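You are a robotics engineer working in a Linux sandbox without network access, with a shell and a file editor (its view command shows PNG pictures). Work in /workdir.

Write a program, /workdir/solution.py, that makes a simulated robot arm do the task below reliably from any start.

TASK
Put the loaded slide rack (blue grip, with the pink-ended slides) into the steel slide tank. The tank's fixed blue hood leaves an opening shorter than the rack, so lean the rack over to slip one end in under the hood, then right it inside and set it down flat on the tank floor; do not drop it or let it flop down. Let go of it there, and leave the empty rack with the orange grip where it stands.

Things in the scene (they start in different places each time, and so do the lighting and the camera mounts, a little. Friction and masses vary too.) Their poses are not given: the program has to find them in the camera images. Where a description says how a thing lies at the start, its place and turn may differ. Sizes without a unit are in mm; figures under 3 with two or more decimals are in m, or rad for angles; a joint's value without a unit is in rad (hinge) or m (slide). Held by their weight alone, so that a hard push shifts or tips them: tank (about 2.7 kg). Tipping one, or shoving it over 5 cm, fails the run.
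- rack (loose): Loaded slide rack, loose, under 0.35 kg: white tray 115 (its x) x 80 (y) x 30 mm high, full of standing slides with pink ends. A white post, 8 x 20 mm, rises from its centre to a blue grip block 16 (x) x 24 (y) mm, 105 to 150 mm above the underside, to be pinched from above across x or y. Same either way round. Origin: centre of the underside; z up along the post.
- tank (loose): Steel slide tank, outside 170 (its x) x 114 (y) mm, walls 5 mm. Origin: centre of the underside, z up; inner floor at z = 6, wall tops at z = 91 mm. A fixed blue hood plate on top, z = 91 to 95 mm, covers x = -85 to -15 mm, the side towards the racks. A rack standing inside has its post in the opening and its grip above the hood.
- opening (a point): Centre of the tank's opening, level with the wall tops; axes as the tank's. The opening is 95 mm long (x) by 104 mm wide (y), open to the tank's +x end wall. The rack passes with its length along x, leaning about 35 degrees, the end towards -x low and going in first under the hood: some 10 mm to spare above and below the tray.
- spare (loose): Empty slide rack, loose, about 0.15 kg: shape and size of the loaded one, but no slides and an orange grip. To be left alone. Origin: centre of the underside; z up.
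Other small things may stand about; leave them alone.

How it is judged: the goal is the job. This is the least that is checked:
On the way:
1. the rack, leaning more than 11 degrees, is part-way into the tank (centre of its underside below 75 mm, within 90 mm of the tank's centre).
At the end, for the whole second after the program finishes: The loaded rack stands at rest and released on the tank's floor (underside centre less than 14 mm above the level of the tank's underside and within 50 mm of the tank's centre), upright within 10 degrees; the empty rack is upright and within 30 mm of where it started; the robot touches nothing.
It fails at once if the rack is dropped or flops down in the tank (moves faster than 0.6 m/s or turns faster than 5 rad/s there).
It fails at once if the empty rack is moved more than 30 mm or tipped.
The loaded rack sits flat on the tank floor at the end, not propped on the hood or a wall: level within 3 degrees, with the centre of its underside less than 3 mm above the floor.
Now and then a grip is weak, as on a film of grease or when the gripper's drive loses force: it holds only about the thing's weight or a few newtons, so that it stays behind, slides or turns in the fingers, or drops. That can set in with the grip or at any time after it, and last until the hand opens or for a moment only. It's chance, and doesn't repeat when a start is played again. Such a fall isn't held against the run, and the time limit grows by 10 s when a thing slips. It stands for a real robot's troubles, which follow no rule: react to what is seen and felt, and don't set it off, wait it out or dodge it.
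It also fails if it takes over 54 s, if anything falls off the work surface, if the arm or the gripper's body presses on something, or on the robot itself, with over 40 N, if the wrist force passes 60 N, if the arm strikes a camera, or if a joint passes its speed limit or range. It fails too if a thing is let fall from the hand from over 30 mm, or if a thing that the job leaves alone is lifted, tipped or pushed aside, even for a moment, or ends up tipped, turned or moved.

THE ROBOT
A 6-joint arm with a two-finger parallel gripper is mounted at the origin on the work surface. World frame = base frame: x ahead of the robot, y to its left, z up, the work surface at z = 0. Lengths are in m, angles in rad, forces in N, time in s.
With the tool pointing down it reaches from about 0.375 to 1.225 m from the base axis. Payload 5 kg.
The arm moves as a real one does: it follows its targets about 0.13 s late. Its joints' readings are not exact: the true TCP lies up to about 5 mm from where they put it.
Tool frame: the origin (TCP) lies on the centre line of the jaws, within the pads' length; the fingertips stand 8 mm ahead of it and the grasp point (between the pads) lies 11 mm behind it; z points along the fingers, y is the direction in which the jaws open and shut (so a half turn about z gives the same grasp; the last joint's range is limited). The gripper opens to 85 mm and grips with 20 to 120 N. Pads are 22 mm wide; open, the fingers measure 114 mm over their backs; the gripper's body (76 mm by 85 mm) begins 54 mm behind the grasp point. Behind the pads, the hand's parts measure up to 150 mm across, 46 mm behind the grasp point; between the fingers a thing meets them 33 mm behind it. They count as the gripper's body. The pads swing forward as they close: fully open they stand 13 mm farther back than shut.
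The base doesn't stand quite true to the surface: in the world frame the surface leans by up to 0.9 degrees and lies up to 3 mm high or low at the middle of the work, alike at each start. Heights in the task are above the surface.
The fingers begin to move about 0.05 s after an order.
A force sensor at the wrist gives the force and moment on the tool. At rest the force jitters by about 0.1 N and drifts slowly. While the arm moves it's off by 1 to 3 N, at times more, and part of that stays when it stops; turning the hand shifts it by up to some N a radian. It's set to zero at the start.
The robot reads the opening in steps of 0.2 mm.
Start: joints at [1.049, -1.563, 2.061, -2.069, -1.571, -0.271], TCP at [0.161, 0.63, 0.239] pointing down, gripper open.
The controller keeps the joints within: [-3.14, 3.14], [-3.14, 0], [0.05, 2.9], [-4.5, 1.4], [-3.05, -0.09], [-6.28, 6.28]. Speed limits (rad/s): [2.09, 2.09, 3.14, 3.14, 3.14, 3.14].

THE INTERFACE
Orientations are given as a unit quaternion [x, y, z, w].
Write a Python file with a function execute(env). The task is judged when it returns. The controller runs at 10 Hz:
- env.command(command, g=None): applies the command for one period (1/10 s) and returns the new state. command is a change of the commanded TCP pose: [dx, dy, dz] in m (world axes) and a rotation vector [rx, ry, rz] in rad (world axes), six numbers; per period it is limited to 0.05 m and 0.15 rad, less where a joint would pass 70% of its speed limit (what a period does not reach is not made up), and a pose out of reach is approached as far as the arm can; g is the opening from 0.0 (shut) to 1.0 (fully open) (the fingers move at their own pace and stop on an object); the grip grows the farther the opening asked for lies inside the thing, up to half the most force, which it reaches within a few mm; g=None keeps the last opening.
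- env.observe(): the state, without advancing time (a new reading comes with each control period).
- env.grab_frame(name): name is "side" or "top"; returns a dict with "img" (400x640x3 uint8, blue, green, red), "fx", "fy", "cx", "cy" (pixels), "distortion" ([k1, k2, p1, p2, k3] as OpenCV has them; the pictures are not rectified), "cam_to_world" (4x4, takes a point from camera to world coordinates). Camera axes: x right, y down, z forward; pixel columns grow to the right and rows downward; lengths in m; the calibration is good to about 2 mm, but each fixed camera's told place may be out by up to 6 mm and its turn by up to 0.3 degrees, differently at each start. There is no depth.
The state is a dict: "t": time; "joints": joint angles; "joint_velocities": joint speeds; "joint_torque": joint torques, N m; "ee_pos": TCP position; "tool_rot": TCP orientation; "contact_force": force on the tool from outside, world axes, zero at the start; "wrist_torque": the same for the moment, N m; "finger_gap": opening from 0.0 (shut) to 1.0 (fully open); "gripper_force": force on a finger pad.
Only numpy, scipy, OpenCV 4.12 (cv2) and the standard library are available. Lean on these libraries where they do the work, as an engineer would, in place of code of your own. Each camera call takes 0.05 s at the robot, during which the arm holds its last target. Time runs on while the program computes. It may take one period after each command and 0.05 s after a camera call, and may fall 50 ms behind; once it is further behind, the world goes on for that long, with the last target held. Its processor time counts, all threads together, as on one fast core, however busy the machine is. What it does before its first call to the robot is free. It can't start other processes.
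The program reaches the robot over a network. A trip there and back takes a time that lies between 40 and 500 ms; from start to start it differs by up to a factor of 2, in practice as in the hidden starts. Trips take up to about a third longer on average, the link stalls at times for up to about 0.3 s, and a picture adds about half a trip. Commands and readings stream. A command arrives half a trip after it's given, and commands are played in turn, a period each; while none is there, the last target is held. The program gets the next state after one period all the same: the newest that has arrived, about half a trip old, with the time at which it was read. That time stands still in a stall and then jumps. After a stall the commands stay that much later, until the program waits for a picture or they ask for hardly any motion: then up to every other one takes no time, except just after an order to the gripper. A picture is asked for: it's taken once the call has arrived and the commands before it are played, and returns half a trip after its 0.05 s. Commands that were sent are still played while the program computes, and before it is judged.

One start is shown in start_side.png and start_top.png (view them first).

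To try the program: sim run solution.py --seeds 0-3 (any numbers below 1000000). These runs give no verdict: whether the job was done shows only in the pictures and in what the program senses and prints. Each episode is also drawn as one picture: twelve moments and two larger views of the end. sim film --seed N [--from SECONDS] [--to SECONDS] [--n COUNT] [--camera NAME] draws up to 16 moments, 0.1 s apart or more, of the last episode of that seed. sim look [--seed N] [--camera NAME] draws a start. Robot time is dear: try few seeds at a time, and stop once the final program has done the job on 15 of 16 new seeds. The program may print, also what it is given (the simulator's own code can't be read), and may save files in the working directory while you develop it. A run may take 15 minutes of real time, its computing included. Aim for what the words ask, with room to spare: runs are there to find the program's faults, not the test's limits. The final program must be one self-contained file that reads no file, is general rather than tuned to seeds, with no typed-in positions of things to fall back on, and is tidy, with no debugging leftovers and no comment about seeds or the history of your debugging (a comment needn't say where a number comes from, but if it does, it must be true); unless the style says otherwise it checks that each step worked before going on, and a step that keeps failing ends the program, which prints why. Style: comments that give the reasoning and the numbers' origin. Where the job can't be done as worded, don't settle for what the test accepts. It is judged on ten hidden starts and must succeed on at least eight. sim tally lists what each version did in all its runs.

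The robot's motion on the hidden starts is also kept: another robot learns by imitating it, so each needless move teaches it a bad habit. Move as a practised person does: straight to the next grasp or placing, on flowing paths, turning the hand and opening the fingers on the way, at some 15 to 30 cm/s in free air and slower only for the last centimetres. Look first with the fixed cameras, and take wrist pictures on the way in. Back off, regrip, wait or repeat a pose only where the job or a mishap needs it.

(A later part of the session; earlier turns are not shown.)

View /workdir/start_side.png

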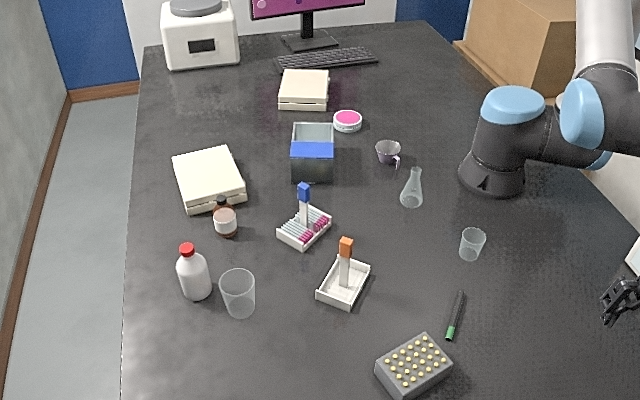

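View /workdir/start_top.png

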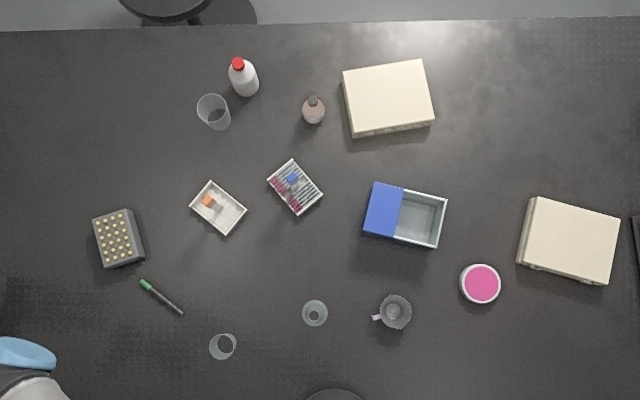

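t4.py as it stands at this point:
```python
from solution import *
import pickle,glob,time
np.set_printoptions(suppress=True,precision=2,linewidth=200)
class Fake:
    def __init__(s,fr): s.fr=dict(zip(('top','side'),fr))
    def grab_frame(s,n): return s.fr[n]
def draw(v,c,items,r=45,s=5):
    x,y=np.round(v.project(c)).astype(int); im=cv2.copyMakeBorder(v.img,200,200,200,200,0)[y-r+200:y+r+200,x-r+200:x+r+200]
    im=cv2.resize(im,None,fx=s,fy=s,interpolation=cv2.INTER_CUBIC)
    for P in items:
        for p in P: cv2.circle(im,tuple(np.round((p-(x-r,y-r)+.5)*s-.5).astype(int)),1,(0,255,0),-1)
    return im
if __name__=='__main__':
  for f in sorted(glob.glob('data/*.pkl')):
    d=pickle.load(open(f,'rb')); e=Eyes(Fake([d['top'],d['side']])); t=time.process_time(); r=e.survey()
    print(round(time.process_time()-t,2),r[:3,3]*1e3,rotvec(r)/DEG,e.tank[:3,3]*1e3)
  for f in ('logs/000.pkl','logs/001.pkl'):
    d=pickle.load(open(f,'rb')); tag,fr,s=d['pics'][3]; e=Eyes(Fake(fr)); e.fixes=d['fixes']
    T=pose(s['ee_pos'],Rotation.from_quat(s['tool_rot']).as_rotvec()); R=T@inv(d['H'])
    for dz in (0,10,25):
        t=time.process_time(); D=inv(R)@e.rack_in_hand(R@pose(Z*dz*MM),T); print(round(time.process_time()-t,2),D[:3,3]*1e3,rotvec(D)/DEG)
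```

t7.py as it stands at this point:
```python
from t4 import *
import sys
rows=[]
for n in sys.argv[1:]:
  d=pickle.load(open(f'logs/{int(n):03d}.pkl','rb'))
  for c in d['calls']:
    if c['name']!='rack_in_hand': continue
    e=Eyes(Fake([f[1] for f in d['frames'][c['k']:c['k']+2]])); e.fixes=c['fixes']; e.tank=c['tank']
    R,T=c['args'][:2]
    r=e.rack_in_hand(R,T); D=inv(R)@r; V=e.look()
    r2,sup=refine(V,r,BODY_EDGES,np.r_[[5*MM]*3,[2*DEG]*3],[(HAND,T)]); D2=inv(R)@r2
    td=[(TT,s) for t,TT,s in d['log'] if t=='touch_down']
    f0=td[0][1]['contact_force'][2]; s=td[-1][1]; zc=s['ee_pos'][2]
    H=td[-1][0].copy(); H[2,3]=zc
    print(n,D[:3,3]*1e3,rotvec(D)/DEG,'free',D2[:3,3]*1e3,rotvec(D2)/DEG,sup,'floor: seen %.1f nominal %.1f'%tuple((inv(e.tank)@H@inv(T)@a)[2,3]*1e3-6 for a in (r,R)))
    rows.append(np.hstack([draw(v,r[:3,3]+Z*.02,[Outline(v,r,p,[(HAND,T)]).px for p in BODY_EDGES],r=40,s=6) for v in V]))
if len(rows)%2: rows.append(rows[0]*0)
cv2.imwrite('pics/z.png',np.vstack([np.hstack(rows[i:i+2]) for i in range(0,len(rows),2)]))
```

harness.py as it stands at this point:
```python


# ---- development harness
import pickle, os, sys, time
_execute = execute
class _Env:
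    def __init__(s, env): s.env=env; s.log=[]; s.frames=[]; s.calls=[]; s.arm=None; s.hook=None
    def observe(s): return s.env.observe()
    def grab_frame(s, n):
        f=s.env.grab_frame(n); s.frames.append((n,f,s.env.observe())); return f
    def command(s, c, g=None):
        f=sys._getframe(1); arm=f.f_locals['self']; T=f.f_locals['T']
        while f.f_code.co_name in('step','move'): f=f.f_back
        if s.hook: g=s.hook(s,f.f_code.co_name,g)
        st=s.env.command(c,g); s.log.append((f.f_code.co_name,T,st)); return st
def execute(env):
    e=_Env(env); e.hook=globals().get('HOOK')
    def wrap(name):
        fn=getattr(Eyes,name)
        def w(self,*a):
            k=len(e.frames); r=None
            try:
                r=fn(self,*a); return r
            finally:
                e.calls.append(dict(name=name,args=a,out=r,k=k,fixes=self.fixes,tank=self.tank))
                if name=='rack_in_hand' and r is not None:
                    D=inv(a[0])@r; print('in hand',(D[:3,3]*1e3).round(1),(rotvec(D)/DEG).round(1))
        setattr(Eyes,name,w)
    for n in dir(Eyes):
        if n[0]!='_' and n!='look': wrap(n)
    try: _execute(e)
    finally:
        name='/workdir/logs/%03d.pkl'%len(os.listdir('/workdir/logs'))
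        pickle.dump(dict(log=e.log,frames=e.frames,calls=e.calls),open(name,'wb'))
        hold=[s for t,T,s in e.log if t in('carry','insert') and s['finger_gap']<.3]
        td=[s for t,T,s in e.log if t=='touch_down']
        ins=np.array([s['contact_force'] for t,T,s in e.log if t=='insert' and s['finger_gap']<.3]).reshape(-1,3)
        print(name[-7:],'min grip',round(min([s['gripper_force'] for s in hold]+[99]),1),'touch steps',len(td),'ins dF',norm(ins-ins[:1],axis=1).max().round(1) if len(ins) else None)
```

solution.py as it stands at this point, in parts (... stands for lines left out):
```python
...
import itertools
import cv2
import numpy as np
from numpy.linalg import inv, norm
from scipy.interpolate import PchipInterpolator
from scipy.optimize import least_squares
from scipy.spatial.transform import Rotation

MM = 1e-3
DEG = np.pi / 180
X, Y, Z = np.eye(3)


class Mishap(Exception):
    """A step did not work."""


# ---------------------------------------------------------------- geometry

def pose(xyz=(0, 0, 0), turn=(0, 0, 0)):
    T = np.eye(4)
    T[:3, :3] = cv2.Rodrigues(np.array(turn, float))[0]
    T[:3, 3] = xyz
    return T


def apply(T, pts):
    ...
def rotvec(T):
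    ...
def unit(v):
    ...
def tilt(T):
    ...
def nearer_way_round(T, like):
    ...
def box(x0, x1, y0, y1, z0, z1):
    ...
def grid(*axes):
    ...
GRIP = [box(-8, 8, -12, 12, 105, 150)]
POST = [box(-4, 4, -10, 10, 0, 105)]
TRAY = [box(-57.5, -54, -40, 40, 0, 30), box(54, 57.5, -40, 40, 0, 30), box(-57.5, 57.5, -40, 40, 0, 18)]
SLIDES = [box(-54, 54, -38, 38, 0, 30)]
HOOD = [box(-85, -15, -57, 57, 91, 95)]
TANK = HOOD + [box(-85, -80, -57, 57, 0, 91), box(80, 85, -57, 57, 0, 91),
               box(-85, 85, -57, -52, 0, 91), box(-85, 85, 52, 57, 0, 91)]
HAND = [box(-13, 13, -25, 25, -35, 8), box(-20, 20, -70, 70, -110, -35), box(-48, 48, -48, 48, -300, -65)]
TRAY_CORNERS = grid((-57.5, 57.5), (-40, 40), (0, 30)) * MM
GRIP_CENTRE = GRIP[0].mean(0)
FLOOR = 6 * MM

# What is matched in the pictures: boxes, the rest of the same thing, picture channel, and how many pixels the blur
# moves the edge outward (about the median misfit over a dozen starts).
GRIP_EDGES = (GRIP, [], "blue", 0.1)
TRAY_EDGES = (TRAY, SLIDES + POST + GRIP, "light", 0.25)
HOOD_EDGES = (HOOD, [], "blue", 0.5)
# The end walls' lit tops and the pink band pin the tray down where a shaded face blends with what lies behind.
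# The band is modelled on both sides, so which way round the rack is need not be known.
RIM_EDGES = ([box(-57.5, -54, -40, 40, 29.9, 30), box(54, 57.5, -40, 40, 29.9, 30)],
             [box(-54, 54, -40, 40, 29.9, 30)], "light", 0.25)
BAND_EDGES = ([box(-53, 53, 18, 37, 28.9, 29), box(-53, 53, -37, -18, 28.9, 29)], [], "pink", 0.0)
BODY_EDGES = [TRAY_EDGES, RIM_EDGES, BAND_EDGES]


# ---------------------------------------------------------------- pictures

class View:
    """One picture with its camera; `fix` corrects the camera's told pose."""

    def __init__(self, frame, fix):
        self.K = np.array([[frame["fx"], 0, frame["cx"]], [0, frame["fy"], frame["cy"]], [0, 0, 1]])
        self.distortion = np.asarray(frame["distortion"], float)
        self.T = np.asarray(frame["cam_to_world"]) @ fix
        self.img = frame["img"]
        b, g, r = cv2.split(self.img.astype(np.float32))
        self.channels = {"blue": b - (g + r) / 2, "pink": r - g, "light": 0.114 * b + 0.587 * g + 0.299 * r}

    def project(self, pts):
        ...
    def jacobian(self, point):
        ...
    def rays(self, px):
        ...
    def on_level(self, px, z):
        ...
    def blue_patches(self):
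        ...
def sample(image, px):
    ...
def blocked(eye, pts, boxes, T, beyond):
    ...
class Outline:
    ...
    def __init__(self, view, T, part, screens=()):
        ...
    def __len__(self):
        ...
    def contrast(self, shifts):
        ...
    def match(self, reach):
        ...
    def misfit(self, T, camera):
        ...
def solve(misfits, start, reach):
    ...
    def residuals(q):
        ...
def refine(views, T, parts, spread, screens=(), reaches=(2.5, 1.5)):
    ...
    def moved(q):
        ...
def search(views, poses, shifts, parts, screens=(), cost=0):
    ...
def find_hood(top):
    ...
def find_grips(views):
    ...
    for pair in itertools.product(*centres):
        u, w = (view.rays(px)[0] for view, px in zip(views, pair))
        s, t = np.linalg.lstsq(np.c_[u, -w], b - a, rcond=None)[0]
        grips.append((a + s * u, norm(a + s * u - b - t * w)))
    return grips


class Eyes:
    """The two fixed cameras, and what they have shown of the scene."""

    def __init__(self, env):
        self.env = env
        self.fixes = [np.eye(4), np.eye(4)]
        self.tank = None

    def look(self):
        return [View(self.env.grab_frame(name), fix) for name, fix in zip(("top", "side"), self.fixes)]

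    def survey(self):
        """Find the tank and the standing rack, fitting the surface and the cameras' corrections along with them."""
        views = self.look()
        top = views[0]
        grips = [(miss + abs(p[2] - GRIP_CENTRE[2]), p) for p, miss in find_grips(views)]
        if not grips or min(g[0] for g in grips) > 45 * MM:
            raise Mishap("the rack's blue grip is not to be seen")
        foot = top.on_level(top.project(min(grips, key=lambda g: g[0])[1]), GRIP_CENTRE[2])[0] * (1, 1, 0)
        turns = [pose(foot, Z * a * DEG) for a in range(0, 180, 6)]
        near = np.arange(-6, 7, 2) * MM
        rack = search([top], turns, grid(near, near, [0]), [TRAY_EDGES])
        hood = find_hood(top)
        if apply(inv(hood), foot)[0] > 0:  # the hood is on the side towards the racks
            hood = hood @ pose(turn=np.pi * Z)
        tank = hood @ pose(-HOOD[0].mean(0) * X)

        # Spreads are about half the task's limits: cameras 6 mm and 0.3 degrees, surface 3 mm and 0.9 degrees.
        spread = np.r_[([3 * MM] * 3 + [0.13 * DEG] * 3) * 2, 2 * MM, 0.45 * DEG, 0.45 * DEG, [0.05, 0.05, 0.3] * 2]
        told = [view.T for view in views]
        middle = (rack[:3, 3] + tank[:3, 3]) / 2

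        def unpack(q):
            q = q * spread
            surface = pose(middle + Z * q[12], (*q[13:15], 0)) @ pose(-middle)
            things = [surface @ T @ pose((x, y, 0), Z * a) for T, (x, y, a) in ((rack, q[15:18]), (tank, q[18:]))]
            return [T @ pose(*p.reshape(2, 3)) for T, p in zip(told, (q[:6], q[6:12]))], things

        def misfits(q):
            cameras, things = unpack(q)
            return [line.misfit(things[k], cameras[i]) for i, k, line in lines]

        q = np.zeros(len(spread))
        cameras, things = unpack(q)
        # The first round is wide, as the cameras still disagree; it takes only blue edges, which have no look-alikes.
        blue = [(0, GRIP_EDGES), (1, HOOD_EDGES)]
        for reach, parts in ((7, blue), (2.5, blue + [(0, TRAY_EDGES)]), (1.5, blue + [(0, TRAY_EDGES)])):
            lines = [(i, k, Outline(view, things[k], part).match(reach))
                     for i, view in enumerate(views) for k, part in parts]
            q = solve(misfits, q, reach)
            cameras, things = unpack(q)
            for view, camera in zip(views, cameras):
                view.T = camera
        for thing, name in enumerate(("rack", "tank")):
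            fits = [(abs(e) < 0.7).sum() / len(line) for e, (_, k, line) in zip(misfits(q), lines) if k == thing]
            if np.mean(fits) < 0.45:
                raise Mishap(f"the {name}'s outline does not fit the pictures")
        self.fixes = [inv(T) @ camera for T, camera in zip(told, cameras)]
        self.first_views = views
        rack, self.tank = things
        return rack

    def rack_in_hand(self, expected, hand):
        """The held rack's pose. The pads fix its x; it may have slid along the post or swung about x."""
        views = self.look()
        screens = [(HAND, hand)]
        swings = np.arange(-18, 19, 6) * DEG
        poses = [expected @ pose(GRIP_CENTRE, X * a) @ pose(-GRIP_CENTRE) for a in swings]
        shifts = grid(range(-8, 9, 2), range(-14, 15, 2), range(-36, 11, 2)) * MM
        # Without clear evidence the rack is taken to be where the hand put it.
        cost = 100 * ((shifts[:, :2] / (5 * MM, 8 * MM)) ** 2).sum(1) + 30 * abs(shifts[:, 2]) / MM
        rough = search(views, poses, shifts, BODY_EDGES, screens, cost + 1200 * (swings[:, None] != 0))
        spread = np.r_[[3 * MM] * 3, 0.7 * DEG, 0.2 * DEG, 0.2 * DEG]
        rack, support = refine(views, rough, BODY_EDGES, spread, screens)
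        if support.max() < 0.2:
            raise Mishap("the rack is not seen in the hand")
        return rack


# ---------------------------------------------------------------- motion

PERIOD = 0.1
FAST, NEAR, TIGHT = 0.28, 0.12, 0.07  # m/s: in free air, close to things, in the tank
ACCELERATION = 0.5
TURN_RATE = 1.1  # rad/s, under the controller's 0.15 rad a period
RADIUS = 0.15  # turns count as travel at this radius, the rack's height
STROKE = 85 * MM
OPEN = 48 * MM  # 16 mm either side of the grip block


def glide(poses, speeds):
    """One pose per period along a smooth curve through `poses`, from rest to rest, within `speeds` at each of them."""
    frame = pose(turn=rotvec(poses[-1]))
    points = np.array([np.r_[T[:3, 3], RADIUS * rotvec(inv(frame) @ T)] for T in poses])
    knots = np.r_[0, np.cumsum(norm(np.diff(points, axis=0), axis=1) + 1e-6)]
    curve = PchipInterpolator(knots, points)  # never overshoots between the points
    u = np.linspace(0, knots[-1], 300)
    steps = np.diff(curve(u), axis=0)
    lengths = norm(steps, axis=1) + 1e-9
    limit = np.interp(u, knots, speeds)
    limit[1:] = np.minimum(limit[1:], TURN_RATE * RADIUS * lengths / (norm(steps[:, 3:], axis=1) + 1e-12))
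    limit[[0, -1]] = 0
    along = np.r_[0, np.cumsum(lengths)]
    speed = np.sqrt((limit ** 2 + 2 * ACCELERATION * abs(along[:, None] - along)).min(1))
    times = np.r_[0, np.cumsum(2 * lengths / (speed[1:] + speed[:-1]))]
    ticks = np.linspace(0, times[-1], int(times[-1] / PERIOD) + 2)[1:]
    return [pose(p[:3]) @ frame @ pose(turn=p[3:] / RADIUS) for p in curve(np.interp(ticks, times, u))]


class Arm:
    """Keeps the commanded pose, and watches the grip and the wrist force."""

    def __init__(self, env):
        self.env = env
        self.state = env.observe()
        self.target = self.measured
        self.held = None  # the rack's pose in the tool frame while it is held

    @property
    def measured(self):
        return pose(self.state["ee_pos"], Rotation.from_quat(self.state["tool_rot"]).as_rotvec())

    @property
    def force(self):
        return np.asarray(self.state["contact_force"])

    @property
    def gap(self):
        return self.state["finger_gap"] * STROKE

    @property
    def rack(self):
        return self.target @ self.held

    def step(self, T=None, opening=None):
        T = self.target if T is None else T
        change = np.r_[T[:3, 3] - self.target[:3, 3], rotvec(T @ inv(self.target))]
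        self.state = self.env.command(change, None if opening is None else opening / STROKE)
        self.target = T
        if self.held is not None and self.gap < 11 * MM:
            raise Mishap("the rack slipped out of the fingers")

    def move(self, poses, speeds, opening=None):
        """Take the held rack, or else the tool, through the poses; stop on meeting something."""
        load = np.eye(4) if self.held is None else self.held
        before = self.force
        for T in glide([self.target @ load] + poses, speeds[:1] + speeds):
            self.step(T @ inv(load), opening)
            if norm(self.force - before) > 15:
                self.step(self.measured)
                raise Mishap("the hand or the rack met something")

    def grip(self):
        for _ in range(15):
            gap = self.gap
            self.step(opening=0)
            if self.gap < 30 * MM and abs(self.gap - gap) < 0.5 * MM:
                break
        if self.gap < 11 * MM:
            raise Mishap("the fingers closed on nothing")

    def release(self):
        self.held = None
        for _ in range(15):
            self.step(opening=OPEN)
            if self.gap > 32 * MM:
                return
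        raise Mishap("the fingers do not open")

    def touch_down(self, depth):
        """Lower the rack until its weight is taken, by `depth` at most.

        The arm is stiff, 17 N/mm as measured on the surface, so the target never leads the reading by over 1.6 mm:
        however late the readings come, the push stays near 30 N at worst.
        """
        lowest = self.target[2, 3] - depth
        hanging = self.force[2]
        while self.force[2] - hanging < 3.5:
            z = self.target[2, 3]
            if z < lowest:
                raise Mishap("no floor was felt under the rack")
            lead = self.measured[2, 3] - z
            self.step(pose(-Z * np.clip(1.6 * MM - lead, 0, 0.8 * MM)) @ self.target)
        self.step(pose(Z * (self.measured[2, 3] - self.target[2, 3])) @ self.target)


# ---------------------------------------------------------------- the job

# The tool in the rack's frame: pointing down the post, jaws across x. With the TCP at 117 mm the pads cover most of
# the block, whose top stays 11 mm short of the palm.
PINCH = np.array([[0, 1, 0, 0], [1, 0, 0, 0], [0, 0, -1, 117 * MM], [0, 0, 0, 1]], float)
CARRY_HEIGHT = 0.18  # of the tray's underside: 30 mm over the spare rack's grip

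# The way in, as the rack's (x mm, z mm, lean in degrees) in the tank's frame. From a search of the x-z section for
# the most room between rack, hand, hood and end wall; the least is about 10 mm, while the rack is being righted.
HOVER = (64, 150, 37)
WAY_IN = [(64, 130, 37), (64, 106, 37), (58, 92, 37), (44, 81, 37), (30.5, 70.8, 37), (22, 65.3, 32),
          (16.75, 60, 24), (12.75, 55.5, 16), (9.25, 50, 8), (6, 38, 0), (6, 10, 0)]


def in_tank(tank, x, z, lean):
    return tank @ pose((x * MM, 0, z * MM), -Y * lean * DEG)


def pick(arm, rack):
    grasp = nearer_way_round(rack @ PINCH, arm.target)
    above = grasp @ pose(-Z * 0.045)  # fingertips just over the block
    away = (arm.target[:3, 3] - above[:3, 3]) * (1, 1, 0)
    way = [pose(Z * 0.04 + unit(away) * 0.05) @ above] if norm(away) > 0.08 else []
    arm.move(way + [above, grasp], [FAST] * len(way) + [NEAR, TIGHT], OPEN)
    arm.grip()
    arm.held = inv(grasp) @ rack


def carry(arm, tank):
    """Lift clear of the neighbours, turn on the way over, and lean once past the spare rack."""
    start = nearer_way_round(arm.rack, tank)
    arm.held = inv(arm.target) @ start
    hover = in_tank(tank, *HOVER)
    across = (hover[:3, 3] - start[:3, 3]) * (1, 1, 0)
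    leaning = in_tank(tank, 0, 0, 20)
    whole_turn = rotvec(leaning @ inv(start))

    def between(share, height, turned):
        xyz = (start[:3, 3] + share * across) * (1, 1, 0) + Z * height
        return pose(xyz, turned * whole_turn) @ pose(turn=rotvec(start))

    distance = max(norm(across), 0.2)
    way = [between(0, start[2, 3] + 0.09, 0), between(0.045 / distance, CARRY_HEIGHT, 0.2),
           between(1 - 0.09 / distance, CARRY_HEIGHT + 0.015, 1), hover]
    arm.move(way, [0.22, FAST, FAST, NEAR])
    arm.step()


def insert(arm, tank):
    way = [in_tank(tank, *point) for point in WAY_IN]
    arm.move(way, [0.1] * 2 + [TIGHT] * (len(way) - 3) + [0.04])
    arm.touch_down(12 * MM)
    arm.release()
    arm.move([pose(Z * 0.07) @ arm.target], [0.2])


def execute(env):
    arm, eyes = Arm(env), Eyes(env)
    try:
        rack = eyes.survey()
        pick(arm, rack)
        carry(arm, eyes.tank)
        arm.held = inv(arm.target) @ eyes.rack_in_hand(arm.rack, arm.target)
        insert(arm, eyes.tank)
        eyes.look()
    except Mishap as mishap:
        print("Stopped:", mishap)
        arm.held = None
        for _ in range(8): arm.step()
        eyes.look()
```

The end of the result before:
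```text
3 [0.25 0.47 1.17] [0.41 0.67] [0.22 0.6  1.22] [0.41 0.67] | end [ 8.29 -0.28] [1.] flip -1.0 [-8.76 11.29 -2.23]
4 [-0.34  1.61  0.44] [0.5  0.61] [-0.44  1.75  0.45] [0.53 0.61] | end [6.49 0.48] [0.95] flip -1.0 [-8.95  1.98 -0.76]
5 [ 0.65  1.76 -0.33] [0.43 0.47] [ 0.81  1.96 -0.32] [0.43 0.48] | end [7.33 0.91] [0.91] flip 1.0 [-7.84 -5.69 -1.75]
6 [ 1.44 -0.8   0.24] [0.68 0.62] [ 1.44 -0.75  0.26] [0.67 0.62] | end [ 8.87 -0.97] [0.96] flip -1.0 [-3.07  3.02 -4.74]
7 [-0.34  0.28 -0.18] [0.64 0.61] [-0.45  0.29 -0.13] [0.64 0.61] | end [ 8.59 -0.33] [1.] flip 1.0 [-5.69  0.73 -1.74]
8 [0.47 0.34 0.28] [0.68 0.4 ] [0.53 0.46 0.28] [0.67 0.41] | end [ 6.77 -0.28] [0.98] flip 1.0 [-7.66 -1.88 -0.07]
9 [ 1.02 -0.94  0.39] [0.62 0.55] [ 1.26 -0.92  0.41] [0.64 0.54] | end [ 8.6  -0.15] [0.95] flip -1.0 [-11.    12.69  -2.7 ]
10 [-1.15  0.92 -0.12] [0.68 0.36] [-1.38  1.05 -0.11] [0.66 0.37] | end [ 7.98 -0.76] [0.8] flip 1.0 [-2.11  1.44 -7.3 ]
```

```bash
cd /workdir; cat > t9.py <<'E'
from t4 import *
import solution
RIM=([box(80,85,-57,57,90.9,91),box(-15,85,-57,-52,90.9,91),box(-15,85,52,57,90.9,91)],[],'light',0.25)
solution.TRAY=solution.POST=solution.GRIP=[box(0,1,0,1,-5,-4)]
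rows=[]
import importlib
res=[]
for f in sorted(glob.glob('data/*.pkl')):
    importlib.reload(solution)
    d=pickle.load(open(f,'rb')); e=solution.Eyes(Fake([d['top'],d['side']])); r=e.survey(); V=e.first_views
    sp=np.r_[[20*MM]*3,[1e-5]*3]
    o=[(inv(r)@solution.refine(V,r,p,sp)[0])[:3,3]*1e3 for p in ([solution.GRIP_EDGES],[solution.TRAY_EDGES],[solution.RIM_EDGES],solution.BODY_EDGES)]
    solution.TRAY=solution.POST=solution.GRIP=[box(0,1,0,1,-5,-4)]
    t,s=solution.refine(V,e.tank,[RIM],sp); print((inv(e.tank)@t)[:3,3]*1e3,s,[round(a[2],1) for a in o])
    rows.append(draw(V[1],apply(e.tank,Z*.09),[solution.Outline(V[1],e.tank,p).px for p in (RIM,solution.HOOD_EDGES)],r=36,s=8))
cv2.imwrite('pics/z.png',np.vstack([np.hstack(rows[i:i+3]) for i in (0,3)]))
E
python3 t9.py
```

View /workdir/pics/z.png

```text
[ 0.79 -0.28  1.25] [0.98 0.75] [np.float64(0.5), np.float64(0.3), np.float64(4.0), np.float64(0.5)]
[ 0.03  0.69 -1.87] [1.   0.65] [np.float64(1.1), np.float64(-0.4), np.float64(2.8), np.float64(-0.3)]
[-0.07  0.11  1.01] [0.87 0.64] [np.float64(1.9), np.float64(-1.2), np.float64(-1.8), np.float64(-0.9)]
[-0.28 -0.67 -0.3 ] [0.93 0.78] [np.float64(0.2), np.float64(-0.2), np.float64(4.3), np.float64(0.0)]
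[ 0.16 -0.06 -0.48] [0.87 0.69] [np.float64(-1.2), np.float64(0.4), np.float64(-4.4), np.float64(-2.9)]
[ 0.42 -0.02 -1.51] [1.   0.85] [np.float64(1.0), np.float64(-0.3), np.float64(-2.1), np.float64(-0.3)]
[ 0.45 -0.53  0.03] [0.97 0.63] [np.float64(0.9), np.float64(-0.9), np.float64(4.9), np.float64(-0.8)]
[ 0.11  0.51 -0.99] [0.96 0.65] [np.float64(0.5), np.float64(-0.0), np.float64(2.4), np.float64(0.1)]
[ 0.6  -0.75 -0.82] [0.9 0.8] [np.float64(0.4), np.float64(-0.4), np.float64(5.3), np.float64(-0.3)]
[ 1.67  0.2  -1.84] [0.92 0.94] [np.float64(-1.1), np.float64(0.5), np.float64(0.8), np.float64(0.3)]
[ 0.81  0.6  -1.86] [1.   0.71] [np.float64(0.3), np.float64(0.1), np.float64(-2.5), np.float64(-0.7)]
[ 0.16 -0.58  0.23] [0.99 0.79] [np.float64(2.0), np.float64(-0.2), np.float64(10.0), np.float64(-0.1)]
```

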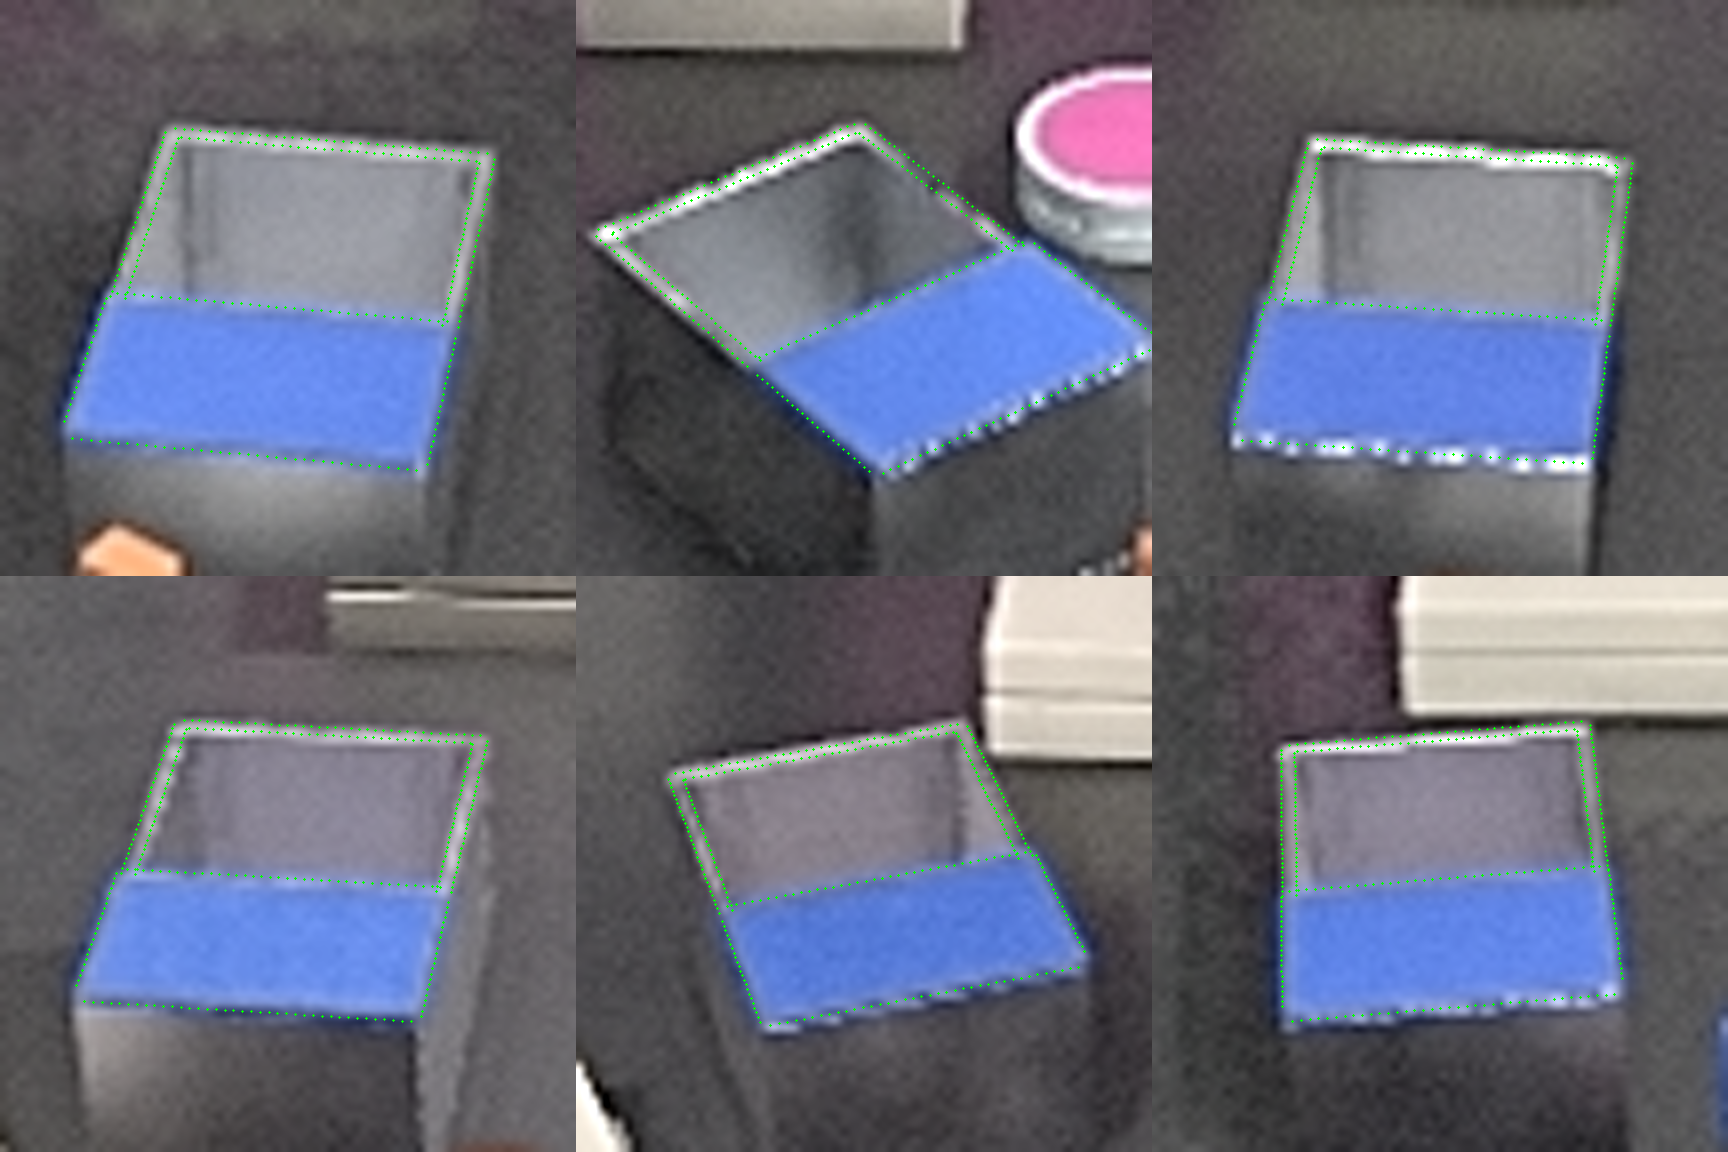

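```bash
cd /workdir; python3 - <<'E'
s=open('solution.py').read()

# ---- perception
a=s.index("    def rack_in_hand("); b=s.index("# ---------------------------------------------------------------- motion")
s=s[:a]+'''    def rack_in_hand(self, expected, hand):
        """The held rack's pose. The pads fix its x; it may have slid along the post or swung about x."""
        views = self.look()
        screens = [(HAND, hand)]
        swings = np.array([-10, 0, 10]) * DEG
        poses = [expected @ pose(GRIP_CENTRE, X * a) @ pose(-GRIP_CENTRE) for a in swings]
        shifts = grid(range(-16, 7, 2), range(-18, 19, 2), range(-38, 9, 2)) * MM
        # Without clear evidence the rack is taken to be where it usually is: in trials about 6 mm towards its low end
        # and 2 mm down the post. A long slide is unusual but possible, so its cost levels off.
        odds = ((shifts / MM - (-6, 0, -2)) / (4, 8, 3)) ** 2
        odds[:, 2] = np.where(shifts[:, 2] < 0, np.minimum(odds[:, 2], 6), odds[:, 2])
        rough = search(views, poses, shifts, BODY_EDGES, screens, 100 * odds.sum(1) + 1200 * (swings[:, None] != 0))
        spread = np.r_[[4 * MM] * 3, 2 * DEG, 0.3 * DEG, 0.3 * DEG]
        rack, support = refine(views, rough, BODY_EDGES, spread, screens, (2.5, 1.5, 1.5))
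        if support.mean() < 0.25:
            raise Mishap("the rack is not seen in the hand")
        return rack

    def standing_near(self, place, hand, parts):
        """The rack if it stands within some 15 mm of `place`, else None. Only the side camera sees under the hand."""
        views = [self.view(1)]
        screens = [(HAND, hand), (TANK, self.tank)]
        near = np.arange(-14, 15, 2) * MM
        turns = [place @ pose(turn=Z * a * DEG) for a in range(-12, 13, 6)]
        rough = search(views, turns, grid(near, near, [0]), parts, screens)
        rack, support = refine(views, rough, parts, np.r_[5 * MM, 5 * MM, 0.2 * MM, 0.1 * DEG, 0.1 * DEG, 3 * DEG], screens)
        return rack if support[0] > 0.55 else None

    def follow_tank(self, views):
        """Update the tank's pose, in case it was pushed."""
        near = np.arange(-24, 25, 2) * MM
        turns = [self.tank @ pose(turn=Z * a * DEG) for a in range(-8, 9, 4)]
        rough = search(views, turns, grid(near, near, [0]), [HOOD_EDGES])
        spread = np.r_[5 * MM, 5 * MM, 0.1 * MM, 0.02 * DEG, 0.02 * DEG, 2 * DEG]
        tank, support = refine(views, rough, [HOOD_EDGES], spread)
        if support.mean() > 0.35:
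            self.tank = tank

    def lost_rack(self, around):
        """The rack, however it lies, within 0.22 m of the point `around`."""
        views = self.look()
        self.follow_tank(views)
        changes = [Changes(view, first, self.home, self.tank) for view, first in zip(views, self.first_views)]
        span = np.arange(-0.22, 0.22, 0.008)
        spots = grid(span, span, np.arange(0.015, 0.14, 0.008)) + around * (1, 1, 0)
        top, side = (change.votes(spots, 0) for change in changes)
        spots = spots[(top > 0.3) & (side >= 0)]
        if not len(spots):
            raise Mishap("the rack is nowhere to be seen")

        # Racks are strewn over the spots that both pictures allow; the best are kept and varied ever less.
        rng = np.random.default_rng(0)
        turns = Rotation.random(24000, rng).as_matrix()
        turns = turns[turns[:, 2, 2] > -0.45]
        centres = rng.choice(spots, len(turns))
        for size in (1.0, 0.8, 0.6, 0.5, 0.4, 0.3, 0.2, 0.15, None):
            pts = (MARKS - TRAY_CENTRE) @ turns.transpose(0, 2, 1) + centres[:, None]
            scores = sum(change.votes(pts, MARK_KINDS) for change in changes).sum(1)
            scores -= np.clip(-pts[..., 2] / (3 * MM) - 1, 0, 3).sum(1)  # nothing lies under the surface
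            best = np.argsort(-scores)[:int(300 * (size or 0.1))]
            if size:
                kin = rng.choice(best, 2500)
                jolts = Rotation.from_rotvec(rng.normal(0, 14 * DEG * size, (len(kin), 3))).as_matrix()
                centres = np.r_[centres[best], centres[kin] + rng.normal(0, 9 * MM * size, (len(kin), 3))]
                turns = np.r_[turns[best], jolts @ turns[kin]]
        parts, screens = BODY_EDGES + [GRIP_EDGES], [(TANK, self.tank)]
        near = np.arange(-6, 7, 2) * MM
        fits = []
        for k in best[::6]:
            rough = pose(centres[k], Rotation.from_matrix(turns[k]).as_rotvec()) @ pose(-TRAY_CENTRE)
            rough = search(views, [rough], grid(near, near, near), parts, screens)
            fits.append(refine(views, rough, parts, np.r_[[6 * MM] * 3, [5 * DEG] * 3], screens, (4, 2.5, 1.5)))
        rack, support = max(fits, key=lambda fit: fit[1].sum())
        self.debug = (scores[best[0]], support, changes)
        if support.mean() < 0.35:
            raise Mishap("the rack's outline does not fit the pictures")
        return rack


'''+s[b:]
s=s.replace('''    def look(self):
        return [View(self.env.grab_frame(name), fix) for name, fix in zip(("top", "side"), self.fixes)]
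''','''    def view(self, i):
        return View(self.env.grab_frame(("top", "side")[i]), self.fixes[i])

    def look(self):
        return [self.view(0), self.view(1)]
''')
s=s.replace('''        self.tank = None

''','''        self.tank = self.home = self.first_views = None  # home is where the rack stood at the start

''',1)
s=s.replace('''        rack, self.tank = things
        return rack
''','''        self.home, self.tank = things
        return self.home
''')
s=s.replace('''class Eyes:
''','''class Changes:
    """What is new in a picture since the first one, as evidence for each kind of mark: body, pink band, blue grip."""

    def __init__(self, view, first, home, tank):
        # The rack is painted out of the first picture, since it may now lie where it stood.
        mask = np.zeros(first.img.shape[:2], np.uint8)
        for b in TRAY + SLIDES + POST + GRIP:
            corners = first.project(apply(home, grid(*b.T)))
            cv2.fillConvexPoly(mask, cv2.convexHull(np.round(corners).astype(np.int32)), 255)
        empty = colour_channels(cv2.inpaint(first.img, cv2.dilate(mask, np.ones((7, 7))), 2, cv2.INPAINT_TELEA))
        gain = {name: view.channels[name] - empty[name] for name in empty}
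        # Shadows only darken, so darkening counts only on a bright ground.
        light = np.maximum(gain["light"], -gain["light"] * (empty["light"] > 150))
        pink = np.clip(gain["pink"] / 25 - 0.3, 0, 1) * (view.channels["pink"] > 15)
        blue = np.clip(view.channels["blue"] / 25 - 0.6, 0, 1) * np.where(empty["blue"] > 40, 0.6, 1)
        body = np.maximum(np.clip(light / 30 - 0.5, 0, 1), pink)
        body = cv2.morphologyEx(body.astype(np.float32), cv2.MORPH_CLOSE, np.ones((3, 3)))  # bridges the slides
        maps = np.dstack([2 * body - 1, 2 * pink + body - 1, 3 * blue - 1]).astype(np.float32)
        self.maps = cv2.GaussianBlur(maps, (0, 0), 1.2)
        self.view, self.tank = view, tank

    def votes(self, pts, kinds):
        """Positive where a mark of that kind at that point agrees with the picture; zero where the tank hides it."""
        px = np.clip(np.round(self.view.project(pts)), 0, np.array(self.maps.shape[1::-1]) - 1).astype(int)
        votes = self.maps[px[..., 1], px[..., 0], kinds]
        close = norm(pts - self.tank[:3, 3], axis=-1) < 0.25
        votes[close] *= ~blocked(self.view.T[:3, 3], pts[close], TANK, self.tank, 0)
        return votes


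class Eyes:
''')
s=s.replace('''        b, g, r = cv2.split(self.img.astype(np.float32))
        self.channels = {"blue": b - (g + r) / 2, "pink": r - g, "light": 0.114 * b + 0.587 * g + 0.299 * r}
''','''        self.channels = colour_channels(self.img)
''')
s=s.replace('''class View:
''','''def colour_channels(img):
    b, g, r = cv2.split(img.astype(np.float32))
    return {"blue": b - (g + r) / 2, "pink": r - g, "light": 0.114 * b + 0.587 * g + 0.299 * r}


class View:
''')
s=s.replace('''BODY_EDGES = [TRAY_EDGES, RIM_EDGES, BAND_EDGES]
''','''BODY_EDGES = [TRAY_EDGES, RIM_EDGES, BAND_EDGES]

# Marks by which a fallen rack is looked for, and the kind of each: 0 on tray and post, 1 on the band, 2 in the grip.
MARK_SETS = [np.r_[grid((-54, -18, 18, 54), (-35, 35), (3, 26)), grid((-54, 54), [0], (3, 26)),
                   grid((-25, 25), [0], [26]), grid([0], [0], (50, 70, 90))],
             grid((-46, -32, -18, 18, 32, 46), [28], [27]), grid([0], (-5, 5), (113, 128, 143))]
MARKS = np.vstack(MARK_SETS) * MM
MARK_KINDS = np.repeat(range(3), [len(marks) for marks in MARK_SETS])
''')
s=s.replace("GRIP_CENTRE = GRIP[0].mean(0)\n","TRAY_CENTRE = TRAY_CORNERS.mean(0)\nGRIP_CENTRE = GRIP[0].mean(0)\n")

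# ---- arm and job
a=s.index("class Arm:")
s=s[:a]+'''class Arm:
    """Keeps the commanded pose, in the cameras' frame, and watches the grip and the wrist force."""

    def __init__(self, env):
        self.env = env
        self.state = env.observe()
        self.offset = np.zeros(3)  # where the cameras see the tool, less where its joints put it
        self.target = self.measured
        self.held = None  # the rack's pose in the tool frame while it is held
        self.weak_readings = 0

    @property
    def measured(self):
        return pose(self.state["ee_pos"] + self.offset, Rotation.from_quat(self.state["tool_rot"]).as_rotvec())

    @property
    def force(self):
        return np.asarray(self.state["contact_force"])

    @property
    def gap(self):
        return self.state["finger_gap"] * STROKE

    @property
    def squeeze(self):
        return self.state["gripper_force"]

    @property
    def weak(self):
        """The grip has been weak for longer than a passing dip."""
        return self.weak_readings >= 3

    @property
    def rack(self):
        return self.target @ self.held

    def shift_frame(self, shift):
        self.offset = self.offset + shift
        self.target = pose(shift) @ self.target

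    def step(self, T=None, opening=None):
        T = self.target if T is None else T
        change = np.r_[T[:3, 3] - self.target[:3, 3], rotvec(T @ inv(self.target))]
        self.state = self.env.command(change, None if opening is None else opening / STROKE)
        self.target = T
        self.weak_readings = self.weak_readings + 1 if self.held is not None and self.squeeze < FIRM else 0
        if self.held is not None and self.gap < EMPTY:
            self.held = None
            raise Mishap("the rack slipped out of the fingers")

    def move(self, poses, speeds, opening=None, until=lambda: False):
        """Take the held rack, or else the tool, through the poses. False if `until` cut the move short."""
        load = np.eye(4) if self.held is None else self.held
        before = self.force
        for T in glide([self.target @ load] + poses, speeds[:1] + speeds):
            self.step(T @ inv(load), opening)
            if norm(self.force - before) > BUMP:
                self.step(self.measured)
                raise Bump("the hand or the rack met something")
            if until():
                return False
        return True

    def grip(self):
        for _ in range(15):
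            gap = self.gap
            self.step(opening=0)
            if self.gap < 30 * MM and abs(self.gap - gap) < 0.5 * MM and self.squeeze > FIRM:
                break
        if self.gap < EMPTY:
            raise Mishap("the fingers closed on nothing")
        if self.gap > 30 * MM or self.squeeze < FIRM:
            raise Mishap("the fingers got no firm grip")

    def release(self, opening=OPEN):
        self.held = None
        for _ in range(15):
            self.step(opening=opening)
            if self.gap > 27 * MM and self.squeeze < 1:
                return
        raise Mishap("the fingers do not open")

    def touch_down(self, depth):
        """Lower the rack until it is borne from below, by `depth` at most.

        The arm is stiff, 17 N/mm as measured on the surface, so the target never leads the reading by over 1.6 mm:
        however late the readings come, the push stays under 30 N. A weak grip gives way, and allows more speed.
        """
        lowest = self.target[2, 3] - depth
        hanging = self.force[2]
        while self.force[2] - hanging < 3.5:
            if self.target[2, 3] < lowest:
                raise Bump("nothing was felt under the rack")
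            most = (2.5 if self.weak else 1.6) * MM
            lead = self.measured[2, 3] - self.target[2, 3]
            self.step(pose(-Z * np.clip(most - lead, 0, most / 2)) @ self.target)
        self.step(pose(Z * (self.measured[2, 3] - self.target[2, 3])) @ self.target)


# ---------------------------------------------------------------- the job

# The tool in the rack's frame: pointing down the post, jaws across x. With the TCP at 117 mm the pads cover most of
# the block, whose top stays 11 mm short of the palm.
PINCH = np.array([[0, 1, 0, 0], [1, 0, 0, 0], [0, 0, -1, 117 * MM], [0, 0, 0, 1]], float)
CARRY_HEIGHT = 0.18  # of the tray's underside: 30 mm over the spare rack's grip

# The way in, as the rack's (x mm, z mm, lean in degrees) in the tank's frame. From a search of the x-z section for
# the most room between rack, hand, hood and end wall; the least is about 10 mm, while the rack is being righted.
# It ends 1.5 mm over the floor as seen; in trials the floor was felt a steady 3.5 mm lower than that is.
HOVER = (64, 150, 37)
WAY_IN = [(64, 130, 37), (64, 106, 37), (58, 92, 37), (44, 81, 37), (30.5, 70.8, 37), (22, 65.3, 32),
          (16.75, 60, 24), (12.75, 55.5, 16), (9.25, 50, 8), (6, 38, 0), (6, 7.5, 0)]


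def in_tank(tank, x, z, lean):
    return tank @ pose((x * MM, 0, z * MM), -Y * lean * DEG)


def under_hood(rack, tank):
    corners = apply(inv(tank) @ rack, TRAY_CORNERS)
    inside = (abs(corners[:, :2]) < (82 * MM, 55 * MM)).all(1) & (corners[:, 2] < HOOD[0][1, 2] - 5 * MM)
    return (inside & (corners[:, 0] < HOOD[0][1, 0] + 5 * MM)).any()


def seated(rack, tank):
    """Flat on the floor as nearly as the cameras can tell; propped on a wall or the hood it would lean far more."""
    local = inv(tank) @ rack
    return norm(local[:2, 3]) < 35 * MM and abs(local[2, 3] - FLOOR) < 8 * MM and tilt(local) < 6 * DEG


def pick(arm, rack, grasp, opening=OPEN):
    """Come in along the fingers' axis, opening and turning the hand on the way, and grip."""
    grasp = nearer_way_round(grasp, arm.target)
    above = grasp @ pose(-Z * 0.045)  # fingertips just over the block
    away = (arm.target[:3, 3] - above[:3, 3]) * (1, 1, 0)
    way = []
    if norm(away) > 0.08:  # high enough for the fingertips to pass over the spare rack
        way = [pose(Z * max(0.04, 0.2 - above[2, 3]) + unit(away) * 0.05) @ above]
    last = TIGHT if tilt(rack) < 10 * DEG else CAREFUL
    arm.move(way + [above, grasp], [FAST] * len(way) + [NEAR, last], opening)
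    arm.grip()
    arm.held = inv(grasp) @ rack


def way_over(start, end, facing):
    """Rack poses that lift clear of the neighbours and cross to `end`, turned as `facing` for the last 90 mm."""
    across = (end[:3, 3] - start[:3, 3]) * (1, 1, 0)
    turn = rotvec(facing @ inv(start))
    distance = max(norm(across), 0.2)
    height = CARRY_HEIGHT + 0.06 * np.sin(tilt(start))  # a leaning tray hangs lower

    def between(share, z, turned):
        return pose((start[:3, 3] + share * across) * (1, 1, 0) + Z * z, turned * turn) @ pose(turn=rotvec(start))

    lift = [between(0, start[2, 3] + 0.09, 0)] if start[2, 3] < 0.07 else []
    way = lift + [between(0.045 / distance, height, 0.2), between(1 - 0.09 / distance, CARRY_HEIGHT + 0.015, 1), end]
    return way, [0.22] * len(lift) + [FAST, FAST, NEAR]


def face_tank(arm, tank):
    """Call that end of the held rack the low one which takes the smaller turn, or which is low already."""
    arm.held = inv(arm.target) @ nearer_way_round(arm.rack, tank)


def carry(arm, tank):
    """Bring the rack over the opening; most of the lean comes once it is past the spare rack."""
    way, speeds = way_over(arm.rack, in_tank(tank, *HOVER), in_tank(tank, 0, 0, 20))
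    if not arm.move(way, speeds, until=lambda: arm.weak):
        raise Mishap("the grip is weak")


def back_out(arm, tank):
    """Join the way in at its nearest point and follow it back to above the opening."""
    way = [in_tank(tank, *point) for point in [HOVER] + WAY_IN]
    nearest = np.argmin([norm(apply(T, TRAY_CORNERS) - apply(arm.rack, TRAY_CORNERS)) for T in way])
    way = way[nearest::-1]
    if len(way) > 1 and way[0][2, 3] < arm.rack[2, 3]:
        way = way[1:]
    arm.move(way, [CAREFUL] + [TIGHT] * (len(way) - 1))


def sight_rack(arm, eyes):
    """Correct the held rack's pose by a look."""
    arm.step()  # the arm trails its target; after one period it is within 1 mm
    seen = eyes.rack_in_hand(arm.rack, arm.target)
    error = inv(arm.rack) @ seen
    # Along the rack's x and z the error is taken to be the arm's and the cameras', and so not to turn with the hand
    # as the rack is righted; but what exceeds 5 mm down the post is a slide in the fingers.
    slide = max(0, -error[2, 3] - 5 * MM)
    arm.shift_frame(arm.rack[:3, :3] @ (error[0, 3], 0, error[2, 3] + slide))
    arm.held = inv(arm.target) @ seen
    if slide > 14 * MM or norm(rotvec(error)) > 12 * DEG:
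        raise Mishap("the rack has slid or swung too far in the fingers")


def insert(arm, tank):
    """Slide the rack in under the hood, right it and stand it on the floor."""
    squeeze = arm.squeeze
    way = [in_tank(tank, *point) for point in WAY_IN]
    # The squeeze is steady to 0.5 N unless the rack shifts in the fingers.
    if arm.move(way, [0.1] * 2 + [TIGHT] * (len(way) - 3) + [CAREFUL], until=lambda: abs(arm.squeeze - squeeze) > 2):
        arm.touch_down(20 * MM)
        return
    if tilt(inv(tank) @ arm.rack) > 30 * DEG:
        raise Bump("the rack shifted in the fingers on the way in")
    # Its high end is past the wall, so it goes on; but it hangs lower by an unknown amount, so the floor is felt for.
    rest = [T for T in way[:-1] if T[2, 3] < arm.rack[2, 3] - MM]
    if rest:
        arm.move(rest, [CAREFUL] * len(rest))
    arm.touch_down((inv(tank) @ arm.rack)[2, 3] + 15 * MM)


def let_go(arm):
    """Open the fingers and draw them back off the block."""
    arm.release()
    arm.move([arm.target @ pose(-Z * 0.065)], [0.2])


def put_in_tank(arm, eyes, rack):
    wedged = under_hood(rack, eyes.tank)
    # A wedged rack leans low over the hood: the fingers open less and take it nearer its top.
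    pick(arm, rack, rack @ pose(Z * 6 * MM * wedged) @ PINCH, 40 * MM if wedged else OPEN)
    face_tank(arm, eyes.tank)
    (back_out if wedged else carry)(arm, eyes.tank)
    for tries_left in (2, 1, 0):
        sight_rack(arm, eyes)
        try:
            insert(arm, eyes.tank)
            break
        except Bump as bump:
            if not tries_left:
                raise
            print(f"Backing out: {bump}.")
            back_out(arm, eyes.tank)
            eyes.follow_tank(eyes.look())
    let_go(arm)
    if eyes.standing_near(in_tank(eyes.tank, 6, FLOOR / MM, 0), arm.target, [GRIP_EDGES]) is None:
        raise Mishap("the rack is not seen standing in the tank")


# ---------------------------------------------------------------- after a mishap

def on_hood(tank):
    """The hood is flat, free and clear of the clutter: the place to stand the rack for a new grip."""
    return tank @ pose(HOOD[0].mean(0) * X + HOOD[0][1] * Z)


def stand_at(arm, place, doubt):
    """Set the held rack down at `place`, feeling for it from `doubt` above, and let go."""
    end = pose(Z * doubt) @ place
    if norm((end - arm.rack)[:2, 3]) > 0.04:
        arm.move(*way_over(arm.rack, end, end))
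    else:
        arm.move([end], [NEAR])
    arm.touch_down(doubt + 25 * MM)
    let_go(arm)


def stand_up(arm, rack, tank):
    """Take a rack that has fallen over by the side of its grip and stand it on the hood. Returns that place."""
    jaws = rack[:3, np.argmin(abs(rack[2, :2]))]  # the more level of its x and y
    down = unit(-Z + jaws * jaws[2])
    along = unit(down - 0.8 * rack[:3, 2])  # about midway, so the hand leans as much before as after
    # The fingertips reach 8 mm past the TCP and are 22 mm wide: 18 mm keeps them off the surface.
    tcp = apply(rack, GRIP_CENTRE) + along * 9 * MM
    tcp += along * min(0, (tcp[2] - tank[2, 3] - 18 * MM) / -along[2])
    grasp = np.r_[np.c_[np.cross(jaws, along), jaws, along, tcp], [[0, 0, 0, 1]]]
    pick(arm, rack, grasp)
    # Of the ways to stand it, take the one that has the fingers pointing away from the base: the wrist has room.
    places = [on_hood(tank) @ pose(turn=Z * a * DEG) for a in range(0, 360, 15)]
    outward = unit(tank[:3, 3])
    places = [T for T in places if (T @ inv(arm.held))[:3, 2] @ outward > -0.1]
    place = min(places, key=lambda T: norm(rotvec(T @ inv(rack))))
    stand_at(arm, place, 20 * MM)
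    return place


def find_again(arm, eyes, place=None):
    """Free the hand and find the rack: first right below, where it may be standing, then with the arm out of view."""
    if arm.held is not None:
        if under_hood(arm.rack, eyes.tank):
            back_out(arm, eyes.tank)
        place = min(eyes.home, on_hood(eyes.tank), key=lambda T: norm((T - arm.rack)[:2, 3]))
        place = nearer_way_round(place, arm.rack)
        stand_at(arm, place, 25 * MM)
    elif place is None:
        arm.release()
        place = eyes.home
        if arm.target[2, 3] < 0.18:
            arm.move([pose(Z * (0.19 - arm.target[2, 3])) @ arm.target], [NEAR])
    here = arm.target[:3, 3]
    if norm((here - place[:3, 3])[:2]) < 0.08:
        rack = eyes.standing_near(place, arm.target, [GRIP_EDGES, TRAY_EDGES, RIM_EDGES])
        if rack is not None:
            return rack
    # Swung 30 degrees away from the side camera, the arm hides the spot from neither. At 0.3 m it clears a rack
    # that stands on the hood.
    level = nearer_way_round(pose(turn=Z * np.arctan2(*arm.target[1::-1, 1])) @ PINCH, arm.target)
    level[:3, 3] = (*here[:2], max(here[2], 0.3))
    lift = [pose(Z * (0.28 - here[2])) @ arm.target] if here[2] < 0.26 else []
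    arm.move(lift + [pose(turn=-Z * a * DEG) @ level for a in (12, 30)], [FAST] * (len(lift) + 2))
    for _ in range(2):
        try:
            return eyes.lost_rack(here)
        except Mishap as mishap:
            failure = mishap
            arm.move([pose(turn=-Z * 15 * DEG) @ arm.target], [FAST])
    raise SystemExit(failure)


def execute(env):
    arm, eyes = Arm(env), Eyes(env)
    for _ in range(ATTEMPTS):
        try:
            rack = eyes.survey() if eyes.home is None else find_again(arm, eyes)
            if seated(rack, eyes.tank):
                return
            if tilt(rack) > 55 * DEG:
                rack = find_again(arm, eyes, stand_up(arm, rack, eyes.tank))
            put_in_tank(arm, eyes, rack)
            return
        except Mishap as mishap:
            print(f"Mishap: {mishap}.")
        except SystemExit as e:
            print(e); return
    print("Giving up: the job failed too often.")
'''
s=s.replace('''    """A step did not work."""
''','''    """A step did not work."""


class Bump(Mishap):
    """The hand or the rack was not where the plan had it."""
''')
s=s.replace("FAST, NEAR, TIGHT = 0.28, 0.12, 0.07  # m/s: in free air, close to things, in the tank","FAST, NEAR, TIGHT, CAREFUL = 0.28, 0.12, 0.07, 0.035  # m/s: in free air, near things, in the tank, close to contact")
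s=s.replace('''OPEN = 48 * MM  # 16 mm either side of the grip block
''','''OPEN = 48 * MM  # 16 mm either side of the grip block
EMPTY = 11 * MM  # the fingers read 15 mm on the block
FIRM = 35  # N on a pad; a sound grip reads about 59
BUMP = 15  # N; in free motion the wrist force strays by under half of this
ATTEMPTS = 4
''')
open('solution.py','w').write(s)
h=open('harness.py').read()
h=h.replace("if n[0]!='_' and n!='look'","if n[0]!='_' and n not in('look','view')")
h=h.replace("                if name=='rack_in_hand'","""                if name in('lost_rack','standing_near'): print(name,round(env.observe()['t'],1),None if r is None else ((inv(self.tank)@r)[:3,3]*1e3).round(1),None if r is None else (rotvec(inv(self.tank)@r)/DEG).round(1),getattr(self,'debug',())[:2])
                if name=='rack_in_hand'""")
h=h.replace("fixes=self.fixes,tank=self.tank","fixes=self.fixes,tank=self.tank,home=self.home")
open('harness.py','w').write(h)
E
OMP_NUM_THREADS=1 python3 t4.py | tail -6; python3 t7.py 3 4 5 6 7 8 9 10 | cut -c1-60
cat > drop.py <<'E'
def HOOK(e,tag,g):
    if not hasattr(e,'plan'):
        k=int(open('/workdir/plan.txt').read().split()[0]); rest=open('/workdir/plan.txt').read().split()
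        e.plan=(rest[1],int(rest[0])); e.n=0; e.left=0
    if tag==e.plan[0]:
        e.n+=1
        if e.n==e.plan[1]: e.left=3; return 0.3
    if e.left:
        e.left-=1
        if e.left==0: return 0.0
    return g
E
cat solution.py harness.py drop.py > dev.py; echo "16 carry" > plan.txt;  sim run dev.py --seeds 3-3
```

```text
0.15 [-5.82 -3.55 -4.23] [-0.4  -0.01 -0.12]
0.14 [-0.03 -5.39  6.58] [-0.03  0.03 -0.19]
0.15 [ 0.04 -5.44  6.77] [-0.08  0.04 -0.2 ]
0.14 [-7.81 -3.12 -0.24] [-0.02  0.01 -0.1 ]
0.15 [-7.79 -3.41 -0.11] [-0.43  0.02 -0.02]
0.15 [-7.78 -3.34 -0.14] [-0.18  0.01 -0.05]
3 [-8.9   9.52 -2.68] [0.56 0.03 0.23] free [-9.13  9.41 -2.
4 [-8.97  1.95 -0.77] [-0.14  0.06  0.07] free [-9.48  2.02 
5 [-7.92 -5.66 -1.9 ] [-0.29  0.11 -0.08] free [-8.62 -5.45 
6 [-3.05  3.23 -4.82] [ 0.96 -0.08  0.08] free [-2.8   3.27 
7 [-5.7   0.7  -1.87] [-0.43  0.02 -0.05] free [-5.87  0.69 
8 [-7.7  -1.8  -0.48] [0.36 0.02 0.09] free [-7.84 -1.79 -0.
9 [-11.02  12.73  -2.61] [ 0.7  -0.06  0.07] free [-10.72  1
10 [-2.15  1.46 -7.44] [-0.49  0.03 -0.04] free [-2.43  1.43
seed 3: ran (15.99 s, 2.3 s of it while the program computed)
  peaks (forces smoothed over 0.04 s; joint_speed as a share of its limit): {'wrist_N': 6.2, 'joint_speed': 0.4}
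  printed:
    Mishap: the grip is weak.
    Mishap: the rack slipped out of the fingers.
    lost_rack 10.9 [-218.4   53.3   -2. ] [ -1.2   1.2 168.6] (np.float32(86.77653), array([0.48445596, 0.55882353]))
    Mishap: the grip is weak.
    Mishap: the rack slipped out of the fingers.
    Giving up: the job failed too often.
    011.pkl min grip 0.0 touch steps 0 ins dF None
seed 3 drawn, picture: /workdir/pics/film_24_3.png
1 run
```

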